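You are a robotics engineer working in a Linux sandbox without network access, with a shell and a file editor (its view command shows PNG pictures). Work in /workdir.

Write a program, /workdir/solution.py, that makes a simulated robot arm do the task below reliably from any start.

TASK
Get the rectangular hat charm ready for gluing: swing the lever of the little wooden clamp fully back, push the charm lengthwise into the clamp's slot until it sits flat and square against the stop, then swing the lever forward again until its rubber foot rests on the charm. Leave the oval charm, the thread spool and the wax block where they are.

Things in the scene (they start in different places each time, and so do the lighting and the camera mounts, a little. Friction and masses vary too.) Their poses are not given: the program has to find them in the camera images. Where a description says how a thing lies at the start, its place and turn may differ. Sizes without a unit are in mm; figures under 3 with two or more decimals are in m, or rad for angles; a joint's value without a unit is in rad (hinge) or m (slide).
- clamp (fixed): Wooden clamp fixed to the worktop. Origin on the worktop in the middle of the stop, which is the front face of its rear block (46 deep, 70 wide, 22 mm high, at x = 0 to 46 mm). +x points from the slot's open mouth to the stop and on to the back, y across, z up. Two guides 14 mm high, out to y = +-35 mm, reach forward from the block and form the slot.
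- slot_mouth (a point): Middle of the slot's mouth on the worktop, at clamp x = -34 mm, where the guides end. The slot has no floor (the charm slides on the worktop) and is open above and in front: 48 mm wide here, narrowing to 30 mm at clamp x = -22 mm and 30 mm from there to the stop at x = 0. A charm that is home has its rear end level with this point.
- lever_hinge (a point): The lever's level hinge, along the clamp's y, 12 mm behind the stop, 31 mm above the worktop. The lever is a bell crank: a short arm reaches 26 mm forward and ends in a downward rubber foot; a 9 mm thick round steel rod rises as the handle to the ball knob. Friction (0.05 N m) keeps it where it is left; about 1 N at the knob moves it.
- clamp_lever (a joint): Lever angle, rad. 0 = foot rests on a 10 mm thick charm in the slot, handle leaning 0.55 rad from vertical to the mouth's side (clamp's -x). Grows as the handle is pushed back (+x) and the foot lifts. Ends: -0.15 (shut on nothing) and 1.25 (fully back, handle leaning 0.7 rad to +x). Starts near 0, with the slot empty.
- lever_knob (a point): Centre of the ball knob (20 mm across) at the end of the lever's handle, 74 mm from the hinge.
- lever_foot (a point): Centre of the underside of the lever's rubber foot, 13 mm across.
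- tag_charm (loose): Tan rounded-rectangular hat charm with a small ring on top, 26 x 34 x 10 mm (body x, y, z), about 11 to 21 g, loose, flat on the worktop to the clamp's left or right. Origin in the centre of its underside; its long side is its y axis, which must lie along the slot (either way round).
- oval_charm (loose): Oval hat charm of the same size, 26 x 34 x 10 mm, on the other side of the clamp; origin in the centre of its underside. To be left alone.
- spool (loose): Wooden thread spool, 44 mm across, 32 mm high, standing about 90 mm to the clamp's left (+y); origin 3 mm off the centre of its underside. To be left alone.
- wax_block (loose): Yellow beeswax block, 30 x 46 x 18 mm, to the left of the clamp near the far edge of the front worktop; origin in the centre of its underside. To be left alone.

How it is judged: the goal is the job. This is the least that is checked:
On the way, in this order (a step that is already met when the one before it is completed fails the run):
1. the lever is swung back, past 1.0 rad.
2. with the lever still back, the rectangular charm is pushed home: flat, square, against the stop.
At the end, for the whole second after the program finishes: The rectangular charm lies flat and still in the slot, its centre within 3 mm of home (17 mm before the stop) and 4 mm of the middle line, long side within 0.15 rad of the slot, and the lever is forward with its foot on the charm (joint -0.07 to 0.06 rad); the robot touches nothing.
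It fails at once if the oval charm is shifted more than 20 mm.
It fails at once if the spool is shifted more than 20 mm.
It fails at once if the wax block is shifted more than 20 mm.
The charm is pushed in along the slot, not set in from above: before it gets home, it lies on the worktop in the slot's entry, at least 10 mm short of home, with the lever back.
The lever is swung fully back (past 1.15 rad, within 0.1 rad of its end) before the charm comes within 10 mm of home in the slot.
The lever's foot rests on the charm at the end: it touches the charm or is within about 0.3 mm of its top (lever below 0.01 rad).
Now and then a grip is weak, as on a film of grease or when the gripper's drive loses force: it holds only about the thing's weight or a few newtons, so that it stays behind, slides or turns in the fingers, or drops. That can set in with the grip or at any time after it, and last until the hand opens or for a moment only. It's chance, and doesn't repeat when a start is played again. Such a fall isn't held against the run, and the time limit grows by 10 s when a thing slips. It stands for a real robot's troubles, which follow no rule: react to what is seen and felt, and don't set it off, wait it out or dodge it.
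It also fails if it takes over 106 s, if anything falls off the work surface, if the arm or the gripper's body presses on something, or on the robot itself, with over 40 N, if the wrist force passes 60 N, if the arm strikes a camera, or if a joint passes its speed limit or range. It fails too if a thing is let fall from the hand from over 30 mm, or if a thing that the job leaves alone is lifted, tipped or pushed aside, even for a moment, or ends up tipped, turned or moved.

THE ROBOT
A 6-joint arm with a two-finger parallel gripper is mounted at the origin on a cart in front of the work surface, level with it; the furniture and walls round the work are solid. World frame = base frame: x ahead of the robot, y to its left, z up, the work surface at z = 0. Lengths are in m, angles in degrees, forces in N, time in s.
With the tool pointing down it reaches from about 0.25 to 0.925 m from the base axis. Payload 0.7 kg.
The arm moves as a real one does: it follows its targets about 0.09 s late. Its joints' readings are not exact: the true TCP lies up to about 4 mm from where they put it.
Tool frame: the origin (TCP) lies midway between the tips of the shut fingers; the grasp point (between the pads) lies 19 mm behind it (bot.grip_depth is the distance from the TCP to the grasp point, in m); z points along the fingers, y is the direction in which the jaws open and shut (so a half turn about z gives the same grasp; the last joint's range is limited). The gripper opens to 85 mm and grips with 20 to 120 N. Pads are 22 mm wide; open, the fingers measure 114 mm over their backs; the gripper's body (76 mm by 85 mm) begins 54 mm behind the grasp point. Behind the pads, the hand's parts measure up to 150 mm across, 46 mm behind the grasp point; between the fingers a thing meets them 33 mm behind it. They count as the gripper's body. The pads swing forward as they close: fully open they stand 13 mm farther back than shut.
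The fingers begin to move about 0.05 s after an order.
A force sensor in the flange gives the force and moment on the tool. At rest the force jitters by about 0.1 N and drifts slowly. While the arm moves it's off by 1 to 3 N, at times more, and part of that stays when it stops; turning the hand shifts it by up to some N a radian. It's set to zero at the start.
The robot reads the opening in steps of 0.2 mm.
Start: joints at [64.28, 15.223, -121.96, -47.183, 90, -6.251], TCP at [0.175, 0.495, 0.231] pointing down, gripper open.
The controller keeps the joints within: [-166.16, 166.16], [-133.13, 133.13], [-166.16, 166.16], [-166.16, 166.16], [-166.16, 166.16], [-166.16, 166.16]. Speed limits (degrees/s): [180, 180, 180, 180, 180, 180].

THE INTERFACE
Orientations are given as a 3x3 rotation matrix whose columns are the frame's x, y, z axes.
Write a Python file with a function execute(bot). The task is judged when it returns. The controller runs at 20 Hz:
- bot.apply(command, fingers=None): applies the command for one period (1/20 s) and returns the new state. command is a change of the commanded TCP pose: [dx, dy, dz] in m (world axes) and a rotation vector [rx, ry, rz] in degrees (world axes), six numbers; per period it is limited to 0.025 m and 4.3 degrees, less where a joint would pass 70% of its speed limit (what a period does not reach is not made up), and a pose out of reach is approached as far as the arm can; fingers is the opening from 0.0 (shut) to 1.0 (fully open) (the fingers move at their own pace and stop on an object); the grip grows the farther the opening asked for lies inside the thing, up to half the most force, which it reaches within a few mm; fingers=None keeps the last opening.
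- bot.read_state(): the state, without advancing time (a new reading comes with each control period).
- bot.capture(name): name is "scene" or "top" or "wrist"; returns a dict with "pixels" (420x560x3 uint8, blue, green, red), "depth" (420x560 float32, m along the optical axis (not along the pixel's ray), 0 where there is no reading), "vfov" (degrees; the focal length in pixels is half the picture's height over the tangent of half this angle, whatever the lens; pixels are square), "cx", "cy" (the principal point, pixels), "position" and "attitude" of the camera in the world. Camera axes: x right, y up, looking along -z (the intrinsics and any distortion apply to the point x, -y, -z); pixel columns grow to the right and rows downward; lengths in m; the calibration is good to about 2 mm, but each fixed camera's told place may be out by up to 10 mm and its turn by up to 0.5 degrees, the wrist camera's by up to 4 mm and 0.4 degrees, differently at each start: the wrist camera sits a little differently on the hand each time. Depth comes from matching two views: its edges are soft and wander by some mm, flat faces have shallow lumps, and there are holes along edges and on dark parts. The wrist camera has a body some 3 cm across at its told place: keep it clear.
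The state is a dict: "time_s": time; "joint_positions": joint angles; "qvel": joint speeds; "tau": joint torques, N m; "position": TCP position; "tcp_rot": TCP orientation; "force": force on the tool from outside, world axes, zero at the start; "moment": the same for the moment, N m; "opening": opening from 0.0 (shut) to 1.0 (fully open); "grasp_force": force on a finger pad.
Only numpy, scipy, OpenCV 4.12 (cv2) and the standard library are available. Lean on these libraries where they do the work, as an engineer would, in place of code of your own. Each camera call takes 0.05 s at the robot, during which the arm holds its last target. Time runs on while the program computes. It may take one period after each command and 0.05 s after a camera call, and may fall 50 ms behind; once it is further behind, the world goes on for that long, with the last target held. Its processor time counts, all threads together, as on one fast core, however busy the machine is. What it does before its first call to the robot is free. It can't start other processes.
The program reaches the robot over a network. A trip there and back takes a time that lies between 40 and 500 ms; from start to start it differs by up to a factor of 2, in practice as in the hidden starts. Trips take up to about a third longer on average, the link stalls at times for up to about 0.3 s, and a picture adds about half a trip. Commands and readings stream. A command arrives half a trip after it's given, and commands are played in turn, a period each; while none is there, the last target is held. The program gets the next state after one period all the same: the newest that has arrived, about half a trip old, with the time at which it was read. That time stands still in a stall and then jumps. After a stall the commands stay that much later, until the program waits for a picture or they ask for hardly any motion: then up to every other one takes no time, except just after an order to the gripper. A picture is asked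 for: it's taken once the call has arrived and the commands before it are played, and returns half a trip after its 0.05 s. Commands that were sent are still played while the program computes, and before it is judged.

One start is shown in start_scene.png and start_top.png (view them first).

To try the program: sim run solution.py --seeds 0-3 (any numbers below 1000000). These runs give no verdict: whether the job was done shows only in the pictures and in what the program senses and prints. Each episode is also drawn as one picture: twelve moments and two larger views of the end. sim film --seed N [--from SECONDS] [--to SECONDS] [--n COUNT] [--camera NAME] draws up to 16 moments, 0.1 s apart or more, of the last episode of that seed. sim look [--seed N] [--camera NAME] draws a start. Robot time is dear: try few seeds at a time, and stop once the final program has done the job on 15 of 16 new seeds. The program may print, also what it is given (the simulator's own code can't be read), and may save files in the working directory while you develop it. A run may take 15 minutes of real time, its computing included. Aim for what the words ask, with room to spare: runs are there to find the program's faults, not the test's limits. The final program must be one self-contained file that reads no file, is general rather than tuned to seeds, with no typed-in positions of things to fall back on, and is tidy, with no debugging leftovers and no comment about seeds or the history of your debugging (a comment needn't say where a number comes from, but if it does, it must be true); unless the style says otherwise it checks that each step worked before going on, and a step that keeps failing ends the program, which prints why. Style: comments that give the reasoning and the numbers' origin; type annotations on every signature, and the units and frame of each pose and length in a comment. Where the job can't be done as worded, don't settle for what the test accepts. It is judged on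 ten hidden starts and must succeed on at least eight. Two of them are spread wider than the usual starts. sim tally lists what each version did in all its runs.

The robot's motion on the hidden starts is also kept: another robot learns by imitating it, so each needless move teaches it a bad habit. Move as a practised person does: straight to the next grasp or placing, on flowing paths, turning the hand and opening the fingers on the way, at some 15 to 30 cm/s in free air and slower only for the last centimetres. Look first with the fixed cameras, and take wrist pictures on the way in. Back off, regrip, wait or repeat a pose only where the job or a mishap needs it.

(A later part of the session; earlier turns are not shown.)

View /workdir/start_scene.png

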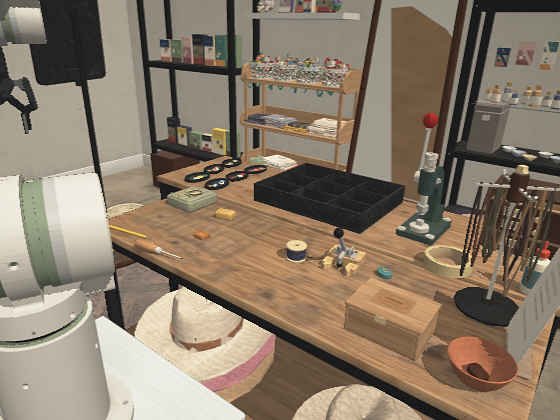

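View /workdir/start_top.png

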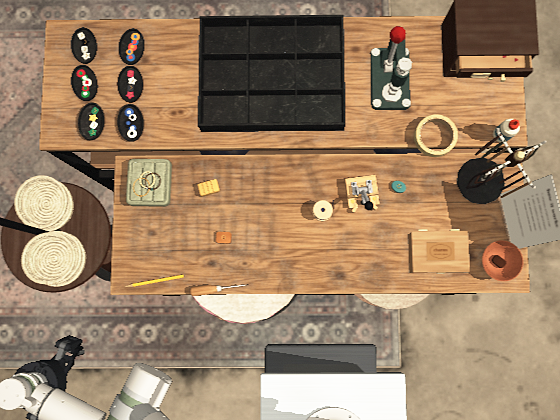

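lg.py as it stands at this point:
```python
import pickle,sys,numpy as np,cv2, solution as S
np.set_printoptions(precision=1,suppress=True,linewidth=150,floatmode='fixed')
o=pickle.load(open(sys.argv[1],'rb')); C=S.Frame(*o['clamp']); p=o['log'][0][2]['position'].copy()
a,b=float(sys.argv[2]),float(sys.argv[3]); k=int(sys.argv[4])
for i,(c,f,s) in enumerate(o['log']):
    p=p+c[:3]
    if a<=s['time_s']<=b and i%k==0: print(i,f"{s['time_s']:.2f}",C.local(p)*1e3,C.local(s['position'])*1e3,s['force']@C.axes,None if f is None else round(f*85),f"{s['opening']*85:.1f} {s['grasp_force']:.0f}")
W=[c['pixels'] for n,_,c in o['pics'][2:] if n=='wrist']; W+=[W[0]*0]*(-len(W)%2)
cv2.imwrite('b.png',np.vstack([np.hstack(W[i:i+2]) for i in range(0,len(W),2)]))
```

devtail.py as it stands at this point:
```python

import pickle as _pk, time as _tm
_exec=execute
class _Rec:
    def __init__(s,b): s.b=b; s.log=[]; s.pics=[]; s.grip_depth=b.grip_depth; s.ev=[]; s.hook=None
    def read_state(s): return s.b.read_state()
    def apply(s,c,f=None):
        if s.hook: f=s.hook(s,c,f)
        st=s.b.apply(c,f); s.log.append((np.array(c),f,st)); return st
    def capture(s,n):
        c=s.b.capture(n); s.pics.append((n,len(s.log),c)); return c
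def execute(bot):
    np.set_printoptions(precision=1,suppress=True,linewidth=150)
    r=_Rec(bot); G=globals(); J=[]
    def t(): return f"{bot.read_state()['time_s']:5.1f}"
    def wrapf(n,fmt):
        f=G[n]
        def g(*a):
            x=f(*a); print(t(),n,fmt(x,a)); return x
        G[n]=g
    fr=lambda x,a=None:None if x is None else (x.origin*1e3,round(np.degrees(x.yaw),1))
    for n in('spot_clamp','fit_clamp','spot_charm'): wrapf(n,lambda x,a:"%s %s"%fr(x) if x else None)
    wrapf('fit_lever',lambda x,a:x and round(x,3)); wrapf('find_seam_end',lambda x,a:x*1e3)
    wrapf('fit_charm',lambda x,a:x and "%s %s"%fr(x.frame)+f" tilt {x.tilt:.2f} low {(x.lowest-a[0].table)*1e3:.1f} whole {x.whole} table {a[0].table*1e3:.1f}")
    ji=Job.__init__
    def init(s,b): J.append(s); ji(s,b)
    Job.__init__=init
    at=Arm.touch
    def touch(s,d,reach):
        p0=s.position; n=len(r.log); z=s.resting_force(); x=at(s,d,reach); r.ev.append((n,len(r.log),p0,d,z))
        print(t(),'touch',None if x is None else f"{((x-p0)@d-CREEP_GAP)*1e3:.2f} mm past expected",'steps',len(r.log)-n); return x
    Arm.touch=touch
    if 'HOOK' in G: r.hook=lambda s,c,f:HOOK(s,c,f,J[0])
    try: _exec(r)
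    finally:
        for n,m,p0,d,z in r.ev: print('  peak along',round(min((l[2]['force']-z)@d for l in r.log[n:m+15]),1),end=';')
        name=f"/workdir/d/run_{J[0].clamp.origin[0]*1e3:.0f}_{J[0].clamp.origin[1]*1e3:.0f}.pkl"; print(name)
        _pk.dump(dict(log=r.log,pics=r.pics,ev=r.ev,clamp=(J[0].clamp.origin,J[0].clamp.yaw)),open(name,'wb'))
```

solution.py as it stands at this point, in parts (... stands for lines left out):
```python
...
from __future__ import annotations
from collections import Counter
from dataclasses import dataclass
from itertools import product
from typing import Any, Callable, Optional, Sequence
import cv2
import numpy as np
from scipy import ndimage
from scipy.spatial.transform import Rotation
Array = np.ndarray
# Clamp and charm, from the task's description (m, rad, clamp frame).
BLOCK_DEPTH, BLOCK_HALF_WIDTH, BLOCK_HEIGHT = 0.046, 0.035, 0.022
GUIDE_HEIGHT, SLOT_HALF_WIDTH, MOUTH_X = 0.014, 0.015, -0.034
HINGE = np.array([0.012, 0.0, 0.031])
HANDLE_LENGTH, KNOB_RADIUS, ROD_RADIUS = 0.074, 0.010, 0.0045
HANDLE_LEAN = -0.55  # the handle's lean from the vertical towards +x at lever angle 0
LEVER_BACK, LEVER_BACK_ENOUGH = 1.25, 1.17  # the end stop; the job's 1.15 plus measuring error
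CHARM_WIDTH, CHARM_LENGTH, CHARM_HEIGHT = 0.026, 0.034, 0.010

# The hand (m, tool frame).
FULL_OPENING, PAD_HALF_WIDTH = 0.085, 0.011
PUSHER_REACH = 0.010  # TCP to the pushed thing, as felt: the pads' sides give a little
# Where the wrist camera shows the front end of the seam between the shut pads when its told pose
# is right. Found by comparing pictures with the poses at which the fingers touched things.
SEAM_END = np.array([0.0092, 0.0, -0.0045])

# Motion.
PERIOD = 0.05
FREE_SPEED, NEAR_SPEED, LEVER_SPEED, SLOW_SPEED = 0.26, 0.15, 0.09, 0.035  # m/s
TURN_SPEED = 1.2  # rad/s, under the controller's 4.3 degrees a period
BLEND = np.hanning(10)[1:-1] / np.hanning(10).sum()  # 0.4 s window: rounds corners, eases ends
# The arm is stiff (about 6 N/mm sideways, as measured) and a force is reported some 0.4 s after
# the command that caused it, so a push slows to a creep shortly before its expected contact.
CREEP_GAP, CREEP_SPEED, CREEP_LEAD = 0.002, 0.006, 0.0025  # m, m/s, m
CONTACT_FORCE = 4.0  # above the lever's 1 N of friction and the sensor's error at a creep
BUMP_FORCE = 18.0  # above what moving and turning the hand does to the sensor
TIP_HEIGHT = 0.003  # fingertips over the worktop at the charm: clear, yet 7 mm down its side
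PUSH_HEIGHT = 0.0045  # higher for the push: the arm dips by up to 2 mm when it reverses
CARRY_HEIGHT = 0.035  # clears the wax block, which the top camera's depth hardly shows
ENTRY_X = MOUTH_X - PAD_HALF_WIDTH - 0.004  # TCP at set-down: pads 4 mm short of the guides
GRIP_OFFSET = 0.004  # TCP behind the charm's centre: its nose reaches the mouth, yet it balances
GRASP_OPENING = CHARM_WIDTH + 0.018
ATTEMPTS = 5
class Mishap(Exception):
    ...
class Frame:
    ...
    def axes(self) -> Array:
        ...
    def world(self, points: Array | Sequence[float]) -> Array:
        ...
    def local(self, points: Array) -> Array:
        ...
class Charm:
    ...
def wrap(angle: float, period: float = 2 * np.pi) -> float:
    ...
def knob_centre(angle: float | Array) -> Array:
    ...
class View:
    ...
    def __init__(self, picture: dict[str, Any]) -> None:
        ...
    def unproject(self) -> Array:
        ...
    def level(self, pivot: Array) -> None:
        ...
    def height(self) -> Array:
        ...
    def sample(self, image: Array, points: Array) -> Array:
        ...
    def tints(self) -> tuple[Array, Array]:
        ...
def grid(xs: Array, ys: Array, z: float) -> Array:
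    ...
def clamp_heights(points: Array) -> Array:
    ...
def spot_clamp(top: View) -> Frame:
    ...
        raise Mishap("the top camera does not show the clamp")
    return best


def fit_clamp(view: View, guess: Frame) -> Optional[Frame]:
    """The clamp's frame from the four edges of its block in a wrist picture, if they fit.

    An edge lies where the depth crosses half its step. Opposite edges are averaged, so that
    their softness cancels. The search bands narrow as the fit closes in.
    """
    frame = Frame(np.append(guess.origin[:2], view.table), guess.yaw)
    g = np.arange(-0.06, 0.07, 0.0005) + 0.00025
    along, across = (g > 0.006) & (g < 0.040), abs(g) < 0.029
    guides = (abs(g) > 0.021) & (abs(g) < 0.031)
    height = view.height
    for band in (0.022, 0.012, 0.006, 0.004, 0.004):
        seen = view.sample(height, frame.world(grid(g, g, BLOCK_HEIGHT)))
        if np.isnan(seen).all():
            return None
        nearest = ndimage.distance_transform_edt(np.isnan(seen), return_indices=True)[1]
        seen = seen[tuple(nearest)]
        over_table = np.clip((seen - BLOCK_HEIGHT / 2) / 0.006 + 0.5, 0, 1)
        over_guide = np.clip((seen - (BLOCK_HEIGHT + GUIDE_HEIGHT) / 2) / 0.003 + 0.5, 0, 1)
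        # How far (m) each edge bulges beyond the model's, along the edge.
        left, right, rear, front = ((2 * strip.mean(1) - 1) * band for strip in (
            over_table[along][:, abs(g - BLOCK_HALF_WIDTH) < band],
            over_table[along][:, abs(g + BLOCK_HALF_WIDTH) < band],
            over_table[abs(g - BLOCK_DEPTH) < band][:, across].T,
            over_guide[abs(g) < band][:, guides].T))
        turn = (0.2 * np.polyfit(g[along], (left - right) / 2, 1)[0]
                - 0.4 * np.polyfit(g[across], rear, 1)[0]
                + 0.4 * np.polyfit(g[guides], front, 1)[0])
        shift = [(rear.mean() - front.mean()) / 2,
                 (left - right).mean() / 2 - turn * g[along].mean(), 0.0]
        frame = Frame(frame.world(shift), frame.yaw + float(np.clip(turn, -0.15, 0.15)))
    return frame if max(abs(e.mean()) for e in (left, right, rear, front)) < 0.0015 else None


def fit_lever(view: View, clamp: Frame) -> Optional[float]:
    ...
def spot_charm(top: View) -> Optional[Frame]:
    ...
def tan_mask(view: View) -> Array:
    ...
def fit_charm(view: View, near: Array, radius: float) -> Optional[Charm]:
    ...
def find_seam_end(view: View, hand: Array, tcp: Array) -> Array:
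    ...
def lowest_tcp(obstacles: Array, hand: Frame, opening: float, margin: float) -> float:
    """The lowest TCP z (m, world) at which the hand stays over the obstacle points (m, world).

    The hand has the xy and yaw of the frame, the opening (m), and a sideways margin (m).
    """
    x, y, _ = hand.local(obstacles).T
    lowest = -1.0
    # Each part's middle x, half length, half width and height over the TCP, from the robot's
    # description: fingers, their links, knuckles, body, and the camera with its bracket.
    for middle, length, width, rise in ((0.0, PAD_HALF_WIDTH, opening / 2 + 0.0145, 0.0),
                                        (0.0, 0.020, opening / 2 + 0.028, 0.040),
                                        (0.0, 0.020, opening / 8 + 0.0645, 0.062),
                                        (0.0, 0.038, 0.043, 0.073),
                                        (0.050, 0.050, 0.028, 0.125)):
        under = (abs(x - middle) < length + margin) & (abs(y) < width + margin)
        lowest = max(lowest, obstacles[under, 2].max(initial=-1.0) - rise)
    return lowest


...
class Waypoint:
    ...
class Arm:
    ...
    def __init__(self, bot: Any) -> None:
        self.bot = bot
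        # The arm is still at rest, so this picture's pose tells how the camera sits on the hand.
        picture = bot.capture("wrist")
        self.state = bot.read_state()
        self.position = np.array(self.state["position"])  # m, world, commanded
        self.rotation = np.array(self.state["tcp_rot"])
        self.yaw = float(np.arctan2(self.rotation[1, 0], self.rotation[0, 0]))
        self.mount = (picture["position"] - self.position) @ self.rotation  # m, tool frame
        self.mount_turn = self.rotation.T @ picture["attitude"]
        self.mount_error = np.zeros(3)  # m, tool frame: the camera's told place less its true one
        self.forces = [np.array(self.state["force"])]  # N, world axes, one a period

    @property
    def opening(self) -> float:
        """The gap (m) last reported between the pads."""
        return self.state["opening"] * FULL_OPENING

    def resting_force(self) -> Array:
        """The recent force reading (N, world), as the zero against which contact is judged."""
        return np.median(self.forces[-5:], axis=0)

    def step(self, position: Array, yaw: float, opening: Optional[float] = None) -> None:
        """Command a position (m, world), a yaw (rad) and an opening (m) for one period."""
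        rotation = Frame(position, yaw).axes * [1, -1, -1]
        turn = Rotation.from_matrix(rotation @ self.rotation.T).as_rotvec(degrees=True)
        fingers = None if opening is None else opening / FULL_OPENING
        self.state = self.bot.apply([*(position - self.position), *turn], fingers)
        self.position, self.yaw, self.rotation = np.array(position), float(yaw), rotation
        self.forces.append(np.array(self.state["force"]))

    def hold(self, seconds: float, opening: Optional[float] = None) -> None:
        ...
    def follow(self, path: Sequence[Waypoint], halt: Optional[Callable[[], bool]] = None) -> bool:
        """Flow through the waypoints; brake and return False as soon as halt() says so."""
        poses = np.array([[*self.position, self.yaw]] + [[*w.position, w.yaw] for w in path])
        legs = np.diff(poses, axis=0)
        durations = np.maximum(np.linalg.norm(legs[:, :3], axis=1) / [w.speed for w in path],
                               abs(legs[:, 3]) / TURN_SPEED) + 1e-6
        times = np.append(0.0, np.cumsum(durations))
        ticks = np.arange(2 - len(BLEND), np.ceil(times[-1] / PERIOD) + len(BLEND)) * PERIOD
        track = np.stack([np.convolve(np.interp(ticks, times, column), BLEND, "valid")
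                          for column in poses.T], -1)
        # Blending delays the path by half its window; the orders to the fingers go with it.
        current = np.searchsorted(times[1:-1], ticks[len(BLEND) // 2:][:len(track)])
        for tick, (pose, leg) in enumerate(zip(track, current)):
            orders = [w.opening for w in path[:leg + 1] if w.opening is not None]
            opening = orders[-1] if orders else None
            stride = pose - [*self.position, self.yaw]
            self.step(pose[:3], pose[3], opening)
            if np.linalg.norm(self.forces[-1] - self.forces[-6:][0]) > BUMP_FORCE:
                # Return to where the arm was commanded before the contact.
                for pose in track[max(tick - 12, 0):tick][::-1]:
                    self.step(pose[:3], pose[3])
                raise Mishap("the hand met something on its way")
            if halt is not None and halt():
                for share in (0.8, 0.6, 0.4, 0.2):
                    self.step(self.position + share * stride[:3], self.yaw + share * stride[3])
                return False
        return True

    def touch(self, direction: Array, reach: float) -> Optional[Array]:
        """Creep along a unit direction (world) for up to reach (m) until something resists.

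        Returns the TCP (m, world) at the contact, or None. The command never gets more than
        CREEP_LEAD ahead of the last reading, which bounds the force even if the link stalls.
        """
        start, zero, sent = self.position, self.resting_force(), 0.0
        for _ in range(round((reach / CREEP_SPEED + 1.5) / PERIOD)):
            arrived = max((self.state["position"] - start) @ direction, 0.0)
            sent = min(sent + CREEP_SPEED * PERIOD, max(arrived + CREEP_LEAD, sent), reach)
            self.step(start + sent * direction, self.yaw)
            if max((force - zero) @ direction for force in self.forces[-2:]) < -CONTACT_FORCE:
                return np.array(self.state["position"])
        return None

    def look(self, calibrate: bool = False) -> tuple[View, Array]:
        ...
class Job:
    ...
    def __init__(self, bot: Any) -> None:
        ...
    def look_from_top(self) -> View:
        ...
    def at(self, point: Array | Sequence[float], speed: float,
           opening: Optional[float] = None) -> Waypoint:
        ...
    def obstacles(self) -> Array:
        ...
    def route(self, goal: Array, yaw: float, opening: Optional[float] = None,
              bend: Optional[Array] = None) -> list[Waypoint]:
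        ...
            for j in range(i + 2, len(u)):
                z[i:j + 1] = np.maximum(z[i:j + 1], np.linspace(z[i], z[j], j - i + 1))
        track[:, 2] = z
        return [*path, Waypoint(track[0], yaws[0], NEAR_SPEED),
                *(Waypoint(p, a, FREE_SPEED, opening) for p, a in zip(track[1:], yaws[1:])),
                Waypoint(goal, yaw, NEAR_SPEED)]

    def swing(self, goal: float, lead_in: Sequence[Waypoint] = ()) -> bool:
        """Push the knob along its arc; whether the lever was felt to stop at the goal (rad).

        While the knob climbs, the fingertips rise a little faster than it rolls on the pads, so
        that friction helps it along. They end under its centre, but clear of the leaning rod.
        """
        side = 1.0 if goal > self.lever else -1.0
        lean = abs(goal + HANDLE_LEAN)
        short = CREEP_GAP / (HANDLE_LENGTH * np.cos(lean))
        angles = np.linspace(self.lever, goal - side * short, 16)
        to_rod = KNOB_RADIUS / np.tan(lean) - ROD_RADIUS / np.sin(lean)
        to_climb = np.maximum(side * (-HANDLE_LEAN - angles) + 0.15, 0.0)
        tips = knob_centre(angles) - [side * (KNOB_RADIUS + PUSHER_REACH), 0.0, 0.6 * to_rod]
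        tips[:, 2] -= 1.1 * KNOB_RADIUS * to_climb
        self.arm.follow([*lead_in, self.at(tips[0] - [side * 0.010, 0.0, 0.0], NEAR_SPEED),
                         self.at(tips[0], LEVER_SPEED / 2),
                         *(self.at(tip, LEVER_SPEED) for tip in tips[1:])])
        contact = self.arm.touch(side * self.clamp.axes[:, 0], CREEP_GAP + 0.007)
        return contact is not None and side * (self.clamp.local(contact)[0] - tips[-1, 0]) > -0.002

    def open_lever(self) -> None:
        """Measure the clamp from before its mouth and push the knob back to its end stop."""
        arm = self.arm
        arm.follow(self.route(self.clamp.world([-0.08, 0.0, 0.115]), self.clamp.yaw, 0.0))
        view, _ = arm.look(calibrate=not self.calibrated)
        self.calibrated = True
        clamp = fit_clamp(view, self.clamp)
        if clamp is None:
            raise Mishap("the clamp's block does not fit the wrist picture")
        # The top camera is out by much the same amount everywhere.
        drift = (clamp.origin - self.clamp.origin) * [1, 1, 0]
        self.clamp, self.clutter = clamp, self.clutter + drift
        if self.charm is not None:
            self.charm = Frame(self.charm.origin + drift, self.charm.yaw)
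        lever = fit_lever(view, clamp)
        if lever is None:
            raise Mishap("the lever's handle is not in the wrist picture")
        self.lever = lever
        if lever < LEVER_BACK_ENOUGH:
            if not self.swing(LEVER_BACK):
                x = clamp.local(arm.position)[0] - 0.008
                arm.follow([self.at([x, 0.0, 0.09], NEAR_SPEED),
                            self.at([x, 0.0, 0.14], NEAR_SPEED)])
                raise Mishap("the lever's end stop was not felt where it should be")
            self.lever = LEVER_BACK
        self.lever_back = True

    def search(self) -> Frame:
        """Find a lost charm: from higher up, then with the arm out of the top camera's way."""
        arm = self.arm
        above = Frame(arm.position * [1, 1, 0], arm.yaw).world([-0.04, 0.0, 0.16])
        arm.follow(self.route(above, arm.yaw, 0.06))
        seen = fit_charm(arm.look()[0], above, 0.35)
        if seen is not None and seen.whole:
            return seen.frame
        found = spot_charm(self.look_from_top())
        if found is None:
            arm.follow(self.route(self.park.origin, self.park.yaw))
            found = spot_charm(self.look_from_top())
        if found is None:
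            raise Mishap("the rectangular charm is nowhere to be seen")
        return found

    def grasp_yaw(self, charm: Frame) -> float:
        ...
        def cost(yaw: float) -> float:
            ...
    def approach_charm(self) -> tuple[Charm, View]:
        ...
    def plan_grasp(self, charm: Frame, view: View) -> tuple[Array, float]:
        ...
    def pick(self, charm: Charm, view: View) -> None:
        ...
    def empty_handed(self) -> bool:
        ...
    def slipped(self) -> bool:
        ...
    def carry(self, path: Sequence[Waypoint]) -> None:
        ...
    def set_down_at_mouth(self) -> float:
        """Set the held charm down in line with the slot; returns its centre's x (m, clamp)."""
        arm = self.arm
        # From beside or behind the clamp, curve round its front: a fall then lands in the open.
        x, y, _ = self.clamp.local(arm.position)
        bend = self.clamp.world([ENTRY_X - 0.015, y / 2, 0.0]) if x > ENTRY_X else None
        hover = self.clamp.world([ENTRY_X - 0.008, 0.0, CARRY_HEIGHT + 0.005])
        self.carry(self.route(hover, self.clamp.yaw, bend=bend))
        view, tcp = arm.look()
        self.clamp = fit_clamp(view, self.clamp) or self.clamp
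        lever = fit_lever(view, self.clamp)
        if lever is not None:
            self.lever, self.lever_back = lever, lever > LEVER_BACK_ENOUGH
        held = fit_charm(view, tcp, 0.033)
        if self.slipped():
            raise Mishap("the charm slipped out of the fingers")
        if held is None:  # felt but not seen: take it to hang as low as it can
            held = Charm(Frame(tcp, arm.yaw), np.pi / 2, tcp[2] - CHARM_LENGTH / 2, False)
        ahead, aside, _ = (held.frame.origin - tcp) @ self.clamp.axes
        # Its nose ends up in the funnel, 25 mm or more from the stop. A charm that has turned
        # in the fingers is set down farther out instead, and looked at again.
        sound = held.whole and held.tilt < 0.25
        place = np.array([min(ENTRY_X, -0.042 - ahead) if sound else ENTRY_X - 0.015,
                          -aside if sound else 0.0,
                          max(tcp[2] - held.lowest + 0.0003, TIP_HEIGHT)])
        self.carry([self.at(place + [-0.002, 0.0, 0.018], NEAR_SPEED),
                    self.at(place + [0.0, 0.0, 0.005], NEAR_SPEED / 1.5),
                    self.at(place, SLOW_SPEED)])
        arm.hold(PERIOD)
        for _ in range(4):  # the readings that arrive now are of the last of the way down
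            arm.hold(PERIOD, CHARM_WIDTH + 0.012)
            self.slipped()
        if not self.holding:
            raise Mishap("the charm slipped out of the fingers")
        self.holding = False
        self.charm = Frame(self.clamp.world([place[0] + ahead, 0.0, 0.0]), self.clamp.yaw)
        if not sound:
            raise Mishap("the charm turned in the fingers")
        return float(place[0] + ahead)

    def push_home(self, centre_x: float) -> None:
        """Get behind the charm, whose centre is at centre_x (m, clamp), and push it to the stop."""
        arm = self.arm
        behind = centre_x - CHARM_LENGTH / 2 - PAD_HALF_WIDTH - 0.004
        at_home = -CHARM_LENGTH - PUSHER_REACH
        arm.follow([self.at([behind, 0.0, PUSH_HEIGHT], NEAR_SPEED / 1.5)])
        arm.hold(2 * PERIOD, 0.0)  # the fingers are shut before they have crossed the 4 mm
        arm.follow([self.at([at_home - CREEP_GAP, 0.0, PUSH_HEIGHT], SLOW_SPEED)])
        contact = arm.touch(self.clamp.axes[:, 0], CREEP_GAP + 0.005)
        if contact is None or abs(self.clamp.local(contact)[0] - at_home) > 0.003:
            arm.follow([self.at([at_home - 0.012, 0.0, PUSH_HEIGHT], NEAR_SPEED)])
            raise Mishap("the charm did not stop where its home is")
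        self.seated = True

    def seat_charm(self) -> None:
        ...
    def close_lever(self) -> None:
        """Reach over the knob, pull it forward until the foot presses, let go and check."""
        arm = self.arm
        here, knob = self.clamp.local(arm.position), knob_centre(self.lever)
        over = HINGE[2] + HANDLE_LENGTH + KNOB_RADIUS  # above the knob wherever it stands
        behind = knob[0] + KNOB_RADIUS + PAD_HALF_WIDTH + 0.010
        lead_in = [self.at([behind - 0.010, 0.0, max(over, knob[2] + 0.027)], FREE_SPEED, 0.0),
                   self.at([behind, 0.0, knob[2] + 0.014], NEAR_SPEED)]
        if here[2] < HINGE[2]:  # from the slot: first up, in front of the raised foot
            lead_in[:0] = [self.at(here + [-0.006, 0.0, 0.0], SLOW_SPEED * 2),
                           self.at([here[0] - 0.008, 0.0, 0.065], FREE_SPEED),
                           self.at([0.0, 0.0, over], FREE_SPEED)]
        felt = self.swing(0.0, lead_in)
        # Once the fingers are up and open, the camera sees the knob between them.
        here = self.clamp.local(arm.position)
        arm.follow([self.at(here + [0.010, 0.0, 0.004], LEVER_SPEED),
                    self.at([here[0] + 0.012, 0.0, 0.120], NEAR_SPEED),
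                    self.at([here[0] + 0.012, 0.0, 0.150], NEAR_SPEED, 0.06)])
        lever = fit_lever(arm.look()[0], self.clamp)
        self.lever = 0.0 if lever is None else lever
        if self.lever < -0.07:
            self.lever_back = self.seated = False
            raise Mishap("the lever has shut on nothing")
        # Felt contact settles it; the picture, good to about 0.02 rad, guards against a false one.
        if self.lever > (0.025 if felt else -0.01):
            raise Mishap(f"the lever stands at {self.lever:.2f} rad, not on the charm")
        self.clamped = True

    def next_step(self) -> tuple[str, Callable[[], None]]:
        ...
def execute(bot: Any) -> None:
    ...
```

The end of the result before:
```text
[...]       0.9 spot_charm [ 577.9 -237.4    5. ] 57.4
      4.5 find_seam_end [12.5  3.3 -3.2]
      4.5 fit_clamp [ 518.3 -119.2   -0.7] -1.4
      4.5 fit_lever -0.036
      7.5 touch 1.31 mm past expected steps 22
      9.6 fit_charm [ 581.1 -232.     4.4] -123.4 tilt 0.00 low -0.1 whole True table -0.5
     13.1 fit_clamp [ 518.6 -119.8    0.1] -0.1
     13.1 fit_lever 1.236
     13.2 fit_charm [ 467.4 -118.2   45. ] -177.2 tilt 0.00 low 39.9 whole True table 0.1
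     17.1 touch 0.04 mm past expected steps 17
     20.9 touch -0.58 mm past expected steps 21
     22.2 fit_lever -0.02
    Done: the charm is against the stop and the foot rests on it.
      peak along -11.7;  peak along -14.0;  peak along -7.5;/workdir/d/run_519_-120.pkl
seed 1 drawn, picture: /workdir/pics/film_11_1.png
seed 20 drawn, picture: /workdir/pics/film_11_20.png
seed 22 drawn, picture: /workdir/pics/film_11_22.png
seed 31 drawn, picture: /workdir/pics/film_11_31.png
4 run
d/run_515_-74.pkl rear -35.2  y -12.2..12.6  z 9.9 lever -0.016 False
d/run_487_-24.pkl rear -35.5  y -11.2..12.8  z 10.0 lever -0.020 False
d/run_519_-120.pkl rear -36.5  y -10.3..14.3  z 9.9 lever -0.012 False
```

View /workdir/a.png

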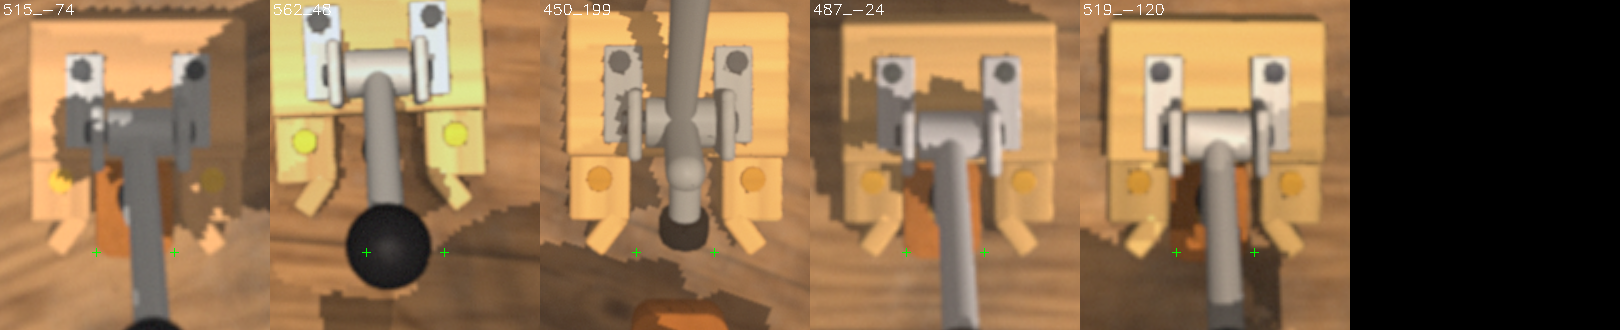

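```bash
cd /workdir; python3 lg.py d/run_450_199.pkl 14.5 19 1 | cut -c1-110; python3 -c "
import pickle,cv2,numpy as np
R=[]
for f in ('562_48','487_-24','519_-120'):
    o=pickle.load(open(f'd/run_{f}.pkl','rb')); R.append(np.hstack([o['pics'][i][2]['pixels'] for i in (1,2,3)]))
cv2.imwrite('a.png',np.vstack(R))"
```

View /workdir/a.png

```text
254 14.53 [-65.7   0.0   4.5] [-77.0   0.2   4.5] [-3.0  1.4 -0.0] None 0.0 0
255 14.59 [-63.9   0.0   4.5] [-77.2   0.2   3.4] [-3.2  1.6 -0.2] None 0.0 0
256 14.63 [-62.2   0.0   4.5] [-76.2   0.1   2.9] [-3.5  1.2 -0.0] None 0.0 0
257 14.68 [-60.4   0.0   4.5] [-74.1  -0.1   2.8] [-3.6  0.9 -0.0] None 0.0 0
258 14.72 [-58.7   0.0   4.5] [-72.1  -0.3   3.0] [-4.1  0.6  0.1] None 0.0 0
259 14.75 [-56.9   0.0   4.5] [-70.9  -0.4   3.2] [-3.8  0.5 -0.7] None 0.0 0
260 14.80 [-55.2   0.0   4.5] [-68.6  -0.6   3.6] [-3.8  0.7 -0.1] None 0.0 0
261 14.89 [-53.4   0.0   4.5] [-64.6  -0.9   4.2] [-4.2  0.7 -0.1] None 0.0 0
262 14.93 [-51.7   0.0   4.5] [-62.9  -1.1   4.4] [-4.9  1.2  0.1] None 0.0 0
263 14.97 [-50.0   0.0   4.5] [-61.2  -1.2   4.6] [-3.9  0.3  0.1] None 0.0 0
264 15.04 [-48.6   0.0   4.5] [-58.7  -1.4   4.8] [-4.4  0.9 -0.3] None 0.0 0
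265 15.09 [-47.4   0.0   4.5] [-56.8  -1.4   4.8] [-4.5 -0.1  0.8] None 0.0 0
266 15.12 [-46.6   0.0   4.5] [-55.6  -1.3   4.9] [-4.9  0.4  0.6] None 0.0 0
267 15.18 [-46.2   0.0   4.5] [-53.8  -1.1   4.9] [-4.1  0.6 -0.6] None 0.0 0
268 15.23 [-46.0   0.0   4.5] [-51.8  -0.8   5.0] [-4.5  1.4 -0.9] None 0.0 0
269 15.29 [-46.0   0.0   4.5] [-49.8  -0.5   5.0] [-4.5  1.5 -0.5] None 0.0 0
270 15.34 [-45.7   0.0   4.5] [-48.3  -0.3   5.0] [-4.0  0.2 -0.8] None 0.0 0
271 15.37 [-45.4   0.0   4.5] [-47.7  -0.2   5.1] [-3.8 -0.1  0.6] None 0.0 0
272 15.42 [-45.1   0.0   4.5] [-46.7  -0.1   5.1] [-3.7  0.3  0.5] None 0.0 0
273 15.48 [-44.8   0.0   4.5] [-46.0   0.0   5.1] [-4.1  0.2  0.2] None 0.0 0
274 15.52 [-44.5   0.0   4.5] [-45.8   0.1   5.1] [-4.0  0.5  0.0] None 0.0 0
275 15.53 [-44.2   0.0   4.5] [-45.8   0.1   5.1] [-4.2  0.6 -0.1] None 0.0 0
276 15.64 [-43.9   0.0   4.5] [-45.6   0.2   5.0] [-4.9  0.5 -0.3] None 0.0 0
277 15.68 [-43.6   0.0   4.5] [-45.3   0.2   5.0] [-4.6  1.0 -0.3] None 0.0 0
278 15.73 [-43.3   0.0   4.5] [-45.0   0.2   5.0] [-4.3  1.3 -0.5] None 0.0 0
279 15.78 [-43.0   0.0   4.5] [-44.7   0.2   5.0] [-4.7  1.2 -0.9] None 0.0 0
280 15.84 [-42.7   0.0   4.5] [-44.3   0.2   5.0] [-4.8  0.8 -0.6] None 0.0 0
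281 15.88 [-42.4   0.0   4.5] [-44.1   0.2   5.0] [-4.9  0.9 -0.4] None 0.0 0
282 15.93 [-42.1   0.0   4.5] [-43.8   0.2   5.0] [-4.9  1.7 -0.4] None 0.0 0
283 15.98 [-41.8   0.0   4.5] [-43.7   0.2   4.9] [-7.1  1.2  1.5] None 0.0 1
284 16.02 [-41.5   0.0   4.5] [-43.7   0.2   4.9] [-8.3  1.1  2.6] None 0.0 2
285 16.07 [-41.2   0.0   4.5] [-43.7   0.2   4.8] [-9.8  0.7  3.5] None 0.0 2
286 16.13 [-41.2   0.0   4.5] [-43.6   0.3   4.8] [-11.8   0.7   5.1] None 0.0 3
287 16.19 [-41.3   0.0   4.5] [-43.6   0.3   4.8] [-13.0   0.2   6.7] None 0.0 4
288 16.24 [-41.6   0.0   4.6] [-43.6   0.3   4.7] [-14.3   0.5   8.1] None -0.0 5
289 16.29 [-42.5   0.0   5.3] [-43.5   0.3   4.7] [-15.1   0.3   9.1] None -0.0 5
290 16.30 [-43.7   0.0   7.4] [-43.5   0.3   4.7] [-15.4   0.5   9.0] None -0.0 5
291 16.35 [-45.2   0.0  11.9] [-43.5   0.3   4.7] [-16.7  -0.1  10.0] None -0.0 6
292 16.43 [-46.5   0.0  19.2] [-43.5   0.3   4.7] [-16.8  -0.5  10.0] None -0.0 6
293 16.48 [-47.4   0.0  29.1] [-43.5   0.3   4.7] [-17.0  -0.5  10.3] None -0.0 6
294 16.49 [-47.3   0.0  40.6] [-43.5   0.3   4.7] [-17.0   0.0  10.3] None -0.0 6
295 16.54 [-45.7   0.0  52.5] [-43.5   0.3   4.8] [-17.1   0.2   7.0] None -0.0 6
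296 16.63 [-42.1   0.0  63.9] [-43.5   0.3   6.6] [-10.2   1.4  -1.2] None 0.0 3
297 16.68 [-36.5   0.0  74.5] [-43.4   0.3  10.7] [-4.5  0.4 -0.5] None 0.0 1
298 16.73 [-29.1   0.0  84.4] [-43.6   0.3  17.4] [-2.7  1.7 -1.5] None 0.0 0
299 16.78 [-36.5   0.0  74.5] [-44.2   0.4  26.4] [-4.1  1.1 -1.5] None 0.0 0
300 16.83 [-42.1   0.0  63.9] [-44.3   0.4  37.4] [-1.7  1.6 -2.2] None 0.0 0
301 16.88 [-45.7   0.0  52.5] [-44.7   0.4  47.0] [-5.2  1.1 -1.3] None 0.0 0
302 16.93 [-47.3   0.0  40.6] [-42.6   0.3  60.6] [-4.0  0.8  1.2] None 0.0 0
303 16.98 [-47.4   0.0  29.1] [-37.4   0.3  71.9] [-5.9  0.9  1.7] None 0.0 0
304 17.04 [-46.5   0.0  19.2] [-29.9   0.1  82.7] [-0.6  1.0  4.9] None 0.0 0
305 17.06 [-45.2   0.0  11.9] [-29.2   0.0  83.3] [-4.1  1.1  2.0] None 0.0 0
306 17.11 [-43.7   0.0   7.4] [-30.0   0.1  79.7] [-2.9  0.8  2.9] None 0.0 0
307 17.17 [-42.5   0.0   5.3] [-35.6   0.5  67.0] [-2.5  2.0  1.0] None 0.0 0
308 17.23 [-41.6   0.0   4.6] [-40.5   0.9  49.3] [-4.2 -0.0 -0.9] None 0.0 0
309 17.28 [-41.3   0.0   4.5] [-41.9   1.0  36.6] [-2.9 -0.4 -0.8] None 0.0 0
310 17.33 [-41.3   0.0   4.5] [-43.5   1.1  25.1] [-4.7 -0.4 -2.6] None 0.0 0
311 17.38 [-41.7   0.0   4.6] [-44.7   1.2  17.3] [-5.3 -0.1 -2.4] None 0.0 0
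312 17.43 [-42.6   0.0   5.3] [-44.3   1.2  10.1] [-4.4  0.8 -1.0] None 0.0 0
313 17.48 [-43.8   0.0   7.4] [-43.3   1.1   7.8] [-27.4   2.2  40.2] None -0.0 23
314 17.52 [-42.6   0.0   5.3] [-43.1   1.1   7.7] [-32.2   2.2  41.8] None -0.0 25
315 17.56 [-41.7   0.0   4.6] [-43.1   1.1   7.7] [-31.6   2.3  40.4] None -0.0 24
316 17.61 [-41.3   0.0   4.5] [-43.0   1.1   7.7] [-31.5   2.6  40.5] None -0.0 24
317 17.68 [-41.4   0.0   4.5] [-43.0   1.1   7.7] [-32.4   2.4  39.6] None -0.0 24
318 17.72 [-41.5   0.0   4.5] [-43.0   1.1   7.7] [-32.2   2.6  39.2] None -0.0 24
319 17.79 [-41.9   0.0   4.6] [-42.9   1.1   8.1] [-17.5   1.7  21.3] None -0.0 12
320 17.82 [-41.5   0.0   4.5] [-42.9   1.1   8.1] [-18.3   1.9  22.0] None -0.0 13
321 17.88 [-41.6   0.0   4.5] [-42.9   1.1   8.1] [-19.8   1.9  23.1] None -0.0 14
```

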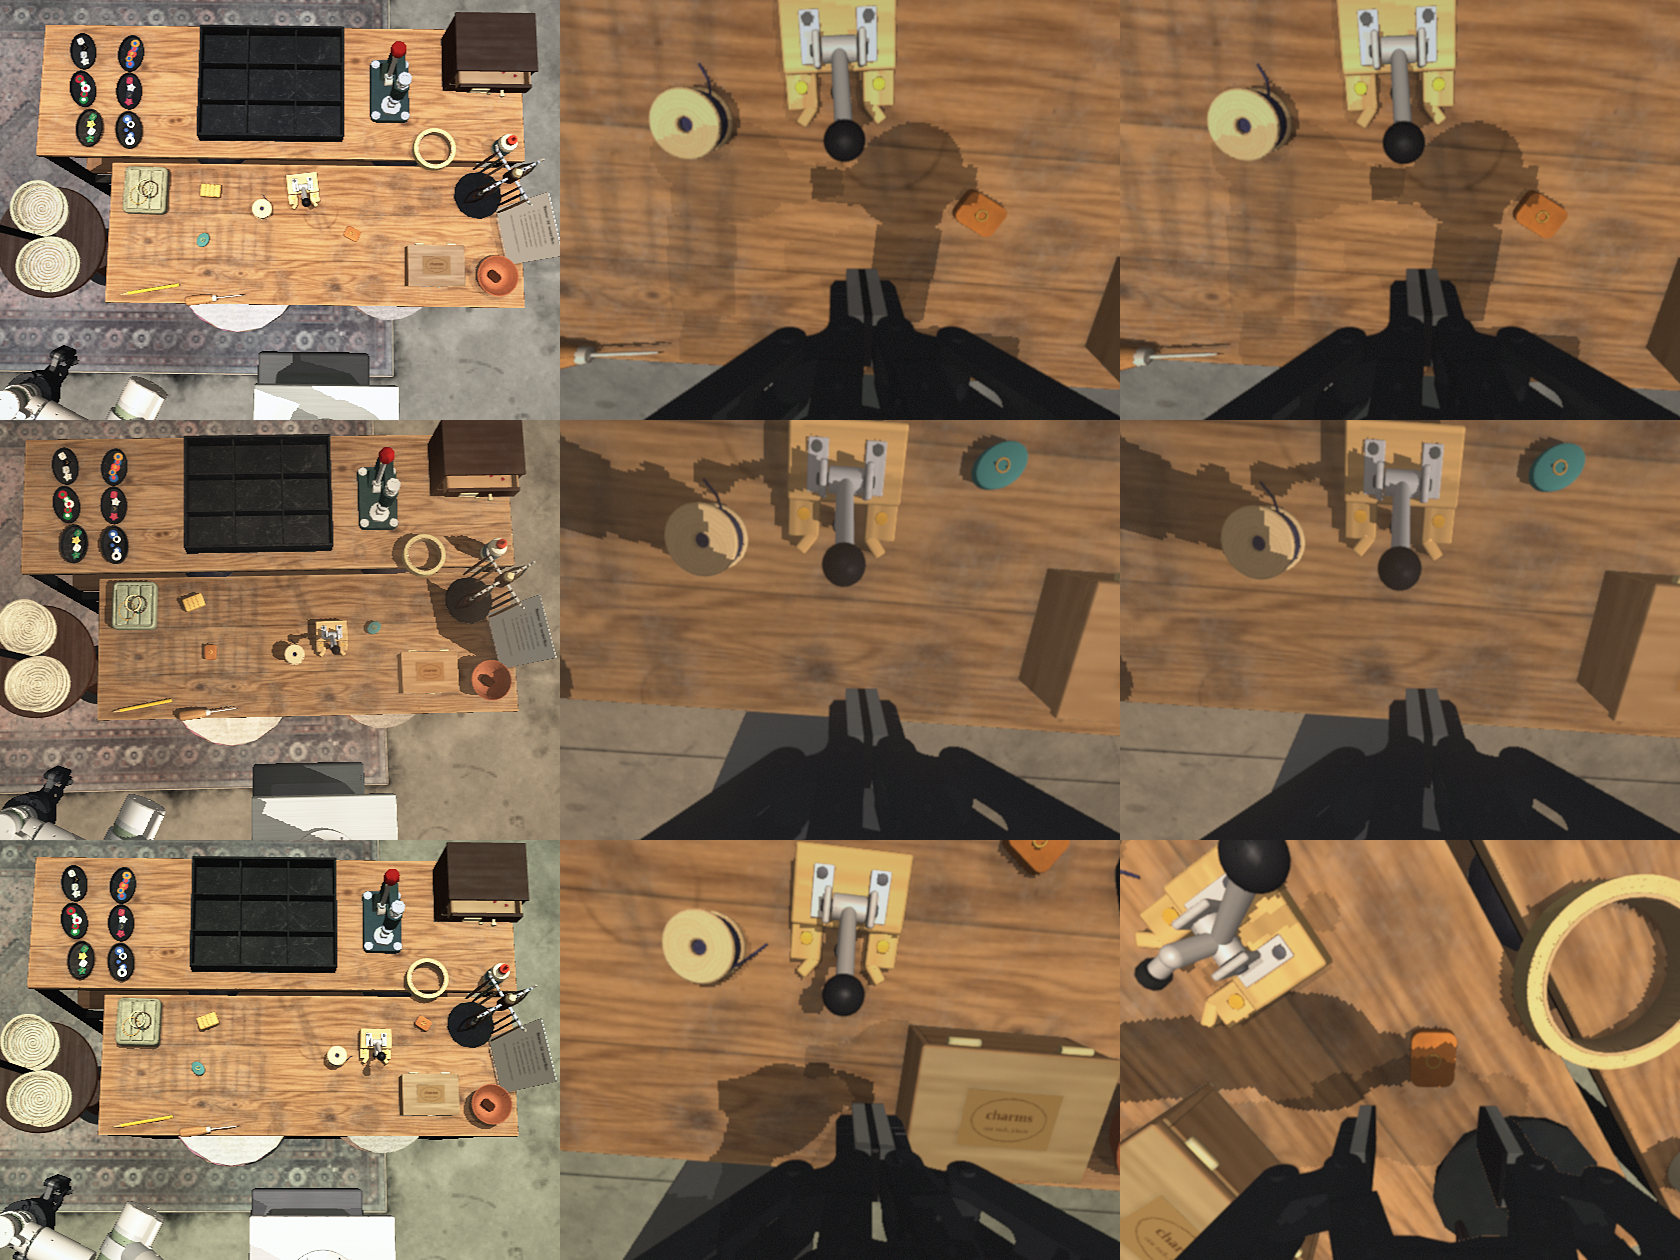

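```bash
cd /workdir; sim film --seed 31 --from 9 --to 17 --n 12 --camera scene; cat > t.py <<'E'
import pickle,numpy as np, solution as S
o=pickle.load(open(sorted(__import__('glob').glob('d/cap*'))[0],'rb')); s=o['s']; c=o['wrist']
mp=(c['position']-s['position'])@s['tcp_rot']; mR=s['tcp_rot'].T@c['attitude']
o=pickle.load(open('d/run_515_-74.pkl','rb'))
for n,_,c in o['pics']:
    if n!='wrist': continue
    T=S.View({**c,'position':mp,'attitude':mR}).points.reshape(-1,3)*1e3; T=T[(T[:,0]>0)&(T[:,0]<45)]
    print([ (z,int(np.percentile(abs(T[abs(T[:,2]+z)<2.5][:,1]-1.5),97))) for z in range(10,90,7) if (abs(T[:,2]+z)<2.5).sum()>20])
o=pickle.load(open('d/run_519_-120.pkl','rb')); C=S.Frame(*o['clamp']); v=S.View(o['pics'][2][2]); p=C.local(v.points.reshape(-1,3)); p=p[(p[:,2]>.04)&(p[:,2]<.06)&(p[:,0]<-.05)&(p[:,1]<-.02)]
print(np.percentile(p,[50,99],axis=0))
E
python3 t.py
```

```text
picture: /workdir/pics/part_0_31.png
[(10, 53), (17, 55), (24, 55), (31, 55), (38, 55), (45, 55), (52, 58), (59, 67), (66, 70), (73, 71), (80, 41)]
[(10, 12), (17, 13), (24, 13), (31, 12), (38, 25), (45, 32), (52, 33), (59, 38), (66, 44), (73, 48), (80, 47)]
[(10, 36), (17, 35), (24, 35), (31, 34), (38, 35), (45, 51), (52, 52), (59, 53), (66, 56), (73, 56), (80, 53)]
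[(10, 23), (17, 25), (24, 25), (31, 25), (38, 41), (45, 44), (52, 45), (59, 48), (66, 51), (73, 54), (80, 50)]
[(10, 41), (17, 41), (24, 41), (31, 41), (38, 41), (45, 58), (52, 57), (59, 59), (66, 61), (73, 60), (80, 55)]
[[-0.09281128 -0.11698265  0.05429331]
 [-0.05509593 -0.0547364   0.05618278]]
```

View /workdir/pics/part_0_31.png

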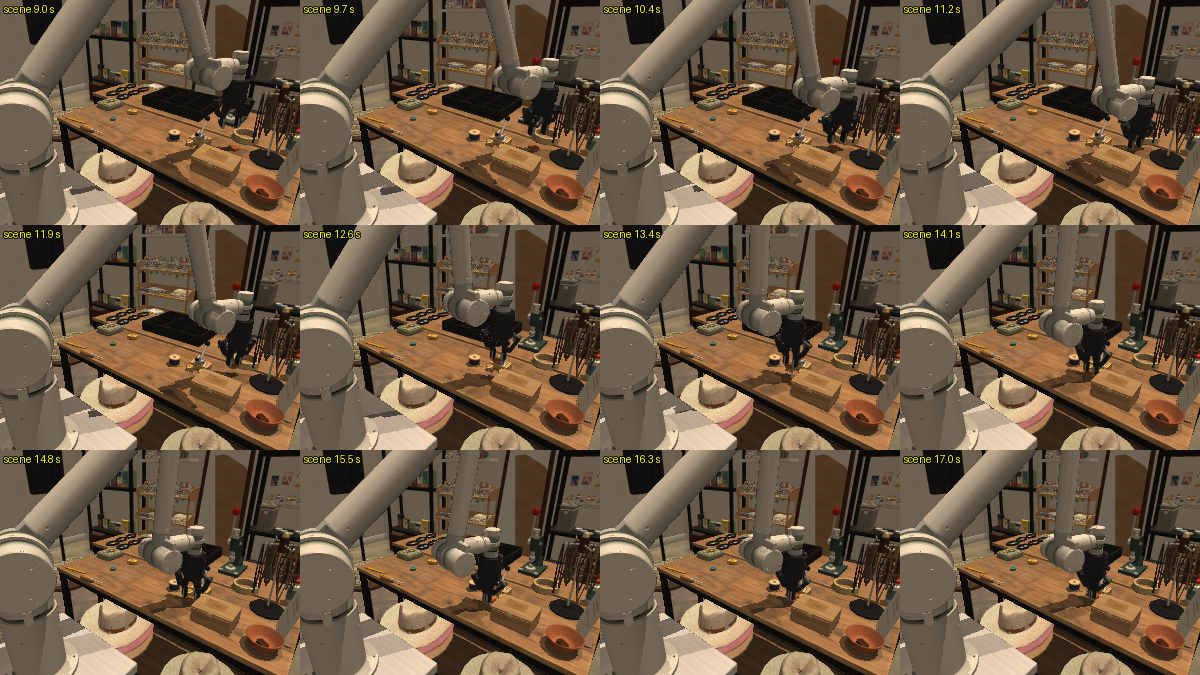

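```bash
cd /workdir; cat > ed.py <<'E'
s=open('solution.py').read()
def R(a,b):
    global s
    assert s.count(a)==1,(s.count(a),a); s=s.replace(a,b)
R("PUSHER_REACH = 0.010  # TCP to the pushed thing, as felt: the pads' sides give a little\n","")
R("[0.0092, 0.0, -0.0045]","[0.0107, 0.0, -0.0045]")
R("CHARM_WIDTH, CHARM_LENGTH, CHARM_HEIGHT = ","LEVER_GIVE = 0.0012  # at either end the knob was felt to go at least this far past the geometry\nCHARM_WIDTH, CHARM_LENGTH, CHARM_HEIGHT = ")
R("""        tips = knob_centre(angles) - [side * (KNOB_RADIUS + PUSHER_REACH), 0.0, 0.6 * to_rod]
""","""        standoff = KNOB_RADIUS + PAD_HALF_WIDTH - LEVER_GIVE
        tips = knob_centre(angles) - [side * standoff, 0.0, 0.6 * to_rod]
""")
R("-CHARM_LENGTH - PUSHER_REACH","-CHARM_LENGTH - PAD_HALF_WIDTH")
R("BUMP_FORCE = 18.0  # above what moving and turning the hand does to the sensor","BUMP_FORCE = 25.0  # above the sensor's error on the move and the force of an intended push")
R("""    # Each part's middle x, half length, half width and height over the TCP, from the robot's
    # description: fingers, their links, knuckles, body, and the camera with its bracket.""","""    # Each part's middle x, half length, half width and height over the TCP, from the robot's
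    # description and the wrist camera's depth: fingers, links, knuckles, body, camera.""")
R("(0.0, 0.020, opening / 2 + 0.028, 0.040)","(0.0, 0.020, opening / 2 + 0.032, 0.036)")
R("opening / 8 + 0.0645, 0.062","opening / 8 + 0.0645, 0.065")
R('''    An edge lies where the depth crosses half its step. Opposite edges are averaged, so that
    their softness cancels. The search bands narrow as the fit closes in.
    """
    frame = Frame(np.append(guess.origin[:2], view.table), guess.yaw)
''','''    The relief is first slid into place, up to 30 mm from the guess. Then each edge is taken to
    lie where the depth crosses half its step; opposite edges are averaged, so that their
    softness cancels.
    """
    frame = Frame(np.append(guess.origin[:2], view.table), guess.yaw)
    height = view.height
    span = np.arange(-85, 86) * 0.001
    floor = grid(span, span, BLOCK_HEIGHT)
    relief = np.nan_to_num(view.sample(np.clip(height, 0, BLOCK_HEIGHT), frame.world(floor)))
    model = clamp_heights(floor[30:-30, 30:-30]).astype(np.float32)
    j, i = cv2.minMaxLoc(cv2.matchTemplate(relief, model, cv2.TM_SQDIFF))[2]
    frame = Frame(frame.world([(i - 30) * 0.001, (j - 30) * 0.001, 0.0]), frame.yaw)
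''')
R('''    height = view.height
    for band in (0.022, 0.012, 0.006, 0.004, 0.004):''','''    for band in (0.008, 0.006, 0.004, 0.004):''')
R('''        nearest = ndimage.distance_transform_edt(np.isnan(seen), return_indices=True)[1]
        seen = seen[tuple(nearest)]
''','''        gap, nearest = ndimage.distance_transform_edt(np.isnan(seen), return_indices=True)
        if gap[abs(g - BLOCK_DEPTH) < 0.002][:, across].max() > 5:  # cut off by the picture's top
            return None
        seen = seen[tuple(nearest)]
''')
R("if max(abs(e.mean()) for e in (left, right, rear, front)) < 0.0015 else None","if max(abs(e).mean() for e in (left, right, rear, front)) < 0.0015 else None")
R('''        self.forces = [np.array(self.state["force"])]  # N, world axes, one a period
''','''        self.states = [self.state]  # one a period
        self.drift = np.array(self.state["force"])  # N, world axes: the sensor's slow offset
''')
R('''    def resting_force(self) -> Array:
        """The recent force reading (N, world), as the zero against which contact is judged."""
        return np.median(self.forces[-5:], axis=0)

''','')
R('''        self.forces.append(np.array(self.state["force"]))
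''','''        self.states.append(self.state)
        self.drift = self.drift + np.clip(self.state["force"] - self.drift, -0.3, 0.3)
''')
R("for tick, (pose, leg) in enumerate(zip(track, current)):","for pose, leg in zip(track, current):")
R('''            if np.linalg.norm(self.forces[-1] - self.forces[-6:][0]) > BUMP_FORCE:
                # Return to where the arm was commanded before the contact.
                for pose in track[max(tick - 12, 0):tick][::-1]:
                    self.step(pose[:3], pose[3])
                raise Mishap("the hand met something on its way")
''','''            if np.linalg.norm(self.state["force"] - self.drift) > BUMP_FORCE:
                self.recoil()
                raise Mishap("the hand met something on its way")
''')
R('''    def touch(self''','''    def recoil(self) -> None:
        """Go back to where the hand was shortly before a bump, and let the force die away."""
        free = self.states[-6:][0]["position"]
        steps = int(np.linalg.norm(free - self.position) / (FREE_SPEED * PERIOD)) + 1
        for position in np.linspace(self.position, free, steps + 1)[1:]:
            self.step(position, self.yaw)
        self.hold(0.6)

    def touch(self''')
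R('''        start, zero, sent = self.position, self.resting_force(), 0.0
''','''        start, sent = self.position, 0.0
        zero = np.median([state["force"] for state in self.states[-5:]], axis=0)
''')
R('''            if max((force - zero) @ direction for force in self.forces[-2:]) < -CONTACT_FORCE:
                return np.array(self.state["position"])
''','''            if all((s["force"] - zero) @ direction < -CONTACT_FORCE for s in self.states[-2:]):
                contact = np.array(self.state["position"])
                # Ease off at once, so that the fingers do not rub on the thing as they leave.
                self.step(start + ((contact - start) @ direction - 0.001) * direction, self.yaw)
                return contact
''')
R("self.clamp.world([-0.08, 0.0, 0.115]), self.clamp.yaw, 0.0))","self.clamp.world([-0.06, 0.0, 0.135]), self.clamp.yaw, 0.0))")
R('''        arm = self.arm
        arm.follow(self.route(self.clamp.world([-0.06''','''        arm = self.arm
        # From here the whole clamp is in the picture even if the top camera is 25 mm out.
        arm.follow(self.route(self.clamp.world([-0.06''')
R("lead_in: Sequence[Waypoint] = ()) -> bool","lead_in: Sequence[Waypoint]) -> bool")
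R('''            if not self.swing(LEVER_BACK):
''','''            before = knob_centre(lever) + [-KNOB_RADIUS - PAD_HALF_WIDTH - 0.010, 0.0, 0.020]
            if not self.swing(LEVER_BACK, [self.at(before, NEAR_SPEED)]):
''')
R("arm.hold(PERIOD, CHARM_WIDTH + 0.012)","arm.hold(PERIOD, CHARM_WIDTH + 0.008)")
R('''lead_in[:0] = [self.at(here + [-0.006, 0.0, 0.0], SLOW_SPEED * 2),
                           self.at([here[0] - 0.008, 0.0, 0.065], FREE_SPEED),''','''lead_in[:0] = [self.at(here + [-0.005, 0.0, 0.001], SLOW_SPEED),
                           self.at([here[0] - 0.008, 0.0, 0.065], FREE_SPEED),''')
open('solution.py','w').write(s)
E
python3 ed.py; sed -i "s/z=s.resting_force()/z=np.median([q['force'] for q in s.states[-5:]],axis=0)/" devtail.py
python3 - <<'E'
s=open('devtail.py').read()
s=s.replace("    try: _exec(r)\n","""    try:
        _exec(r); j=J[0]
        if j.clamped:
            j.arm.follow([j.at([-.065,.035,.15],.2),j.at([-.065,.035,.10],.2)]); j.arm.hold(.3); j.arm.look()
""")
open('devtail.py','w').write(s)
E
cat > t.py <<'E'
import pickle,glob,numpy as np, solution as S
for f in sorted(glob.glob('d/run_*')):
    o=pickle.load(open(f,'rb')); C=S.Frame(*o['clamp']); v=S.View(o['pics'][2][2]); v.level(v.position-[.08,0,.14]); r=[]
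    for dx,dy,dt in((0,0,0),(.02,.015,.15),(-.02,-.02,-.15),(-.02,.02,.2)):
        k=S.fit_clamp(v,S.Frame(C.origin+[dx,dy,0],C.yaw+dt)); r.append(k and (np.round(k.origin[:2]*1e3,1).tolist(),round(float(np.degrees(k.yaw)),1)))
    print(f,r)
E
python3 t.py
for s in $(seq 100 179); do p=$(sim look --seed $s --camera top | awk '{print $2}'); mv $p looks/s$s.png; done; ls looks | wc -l
```

```text
d/run_450_199.pkl [([448.7, 201.5], 21.1), None, ([448.7, 201.5], 21.1), None]
d/run_487_-24.pkl [None, None, None, None]
d/run_515_-74.pkl [([514.1, -75.2], -21.3), ([514.1, -75.2], -21.3), ([514.1, -75.2], -21.3), ([514.1, -75.2], -21.3)]
d/run_519_-120.pkl [([521.8, -122.1], -1.4), ([521.8, -122.1], -1.4), None, ([521.8, -122.1], -1.4)]
d/run_562_48.pkl [None, None, None, None]
116
```

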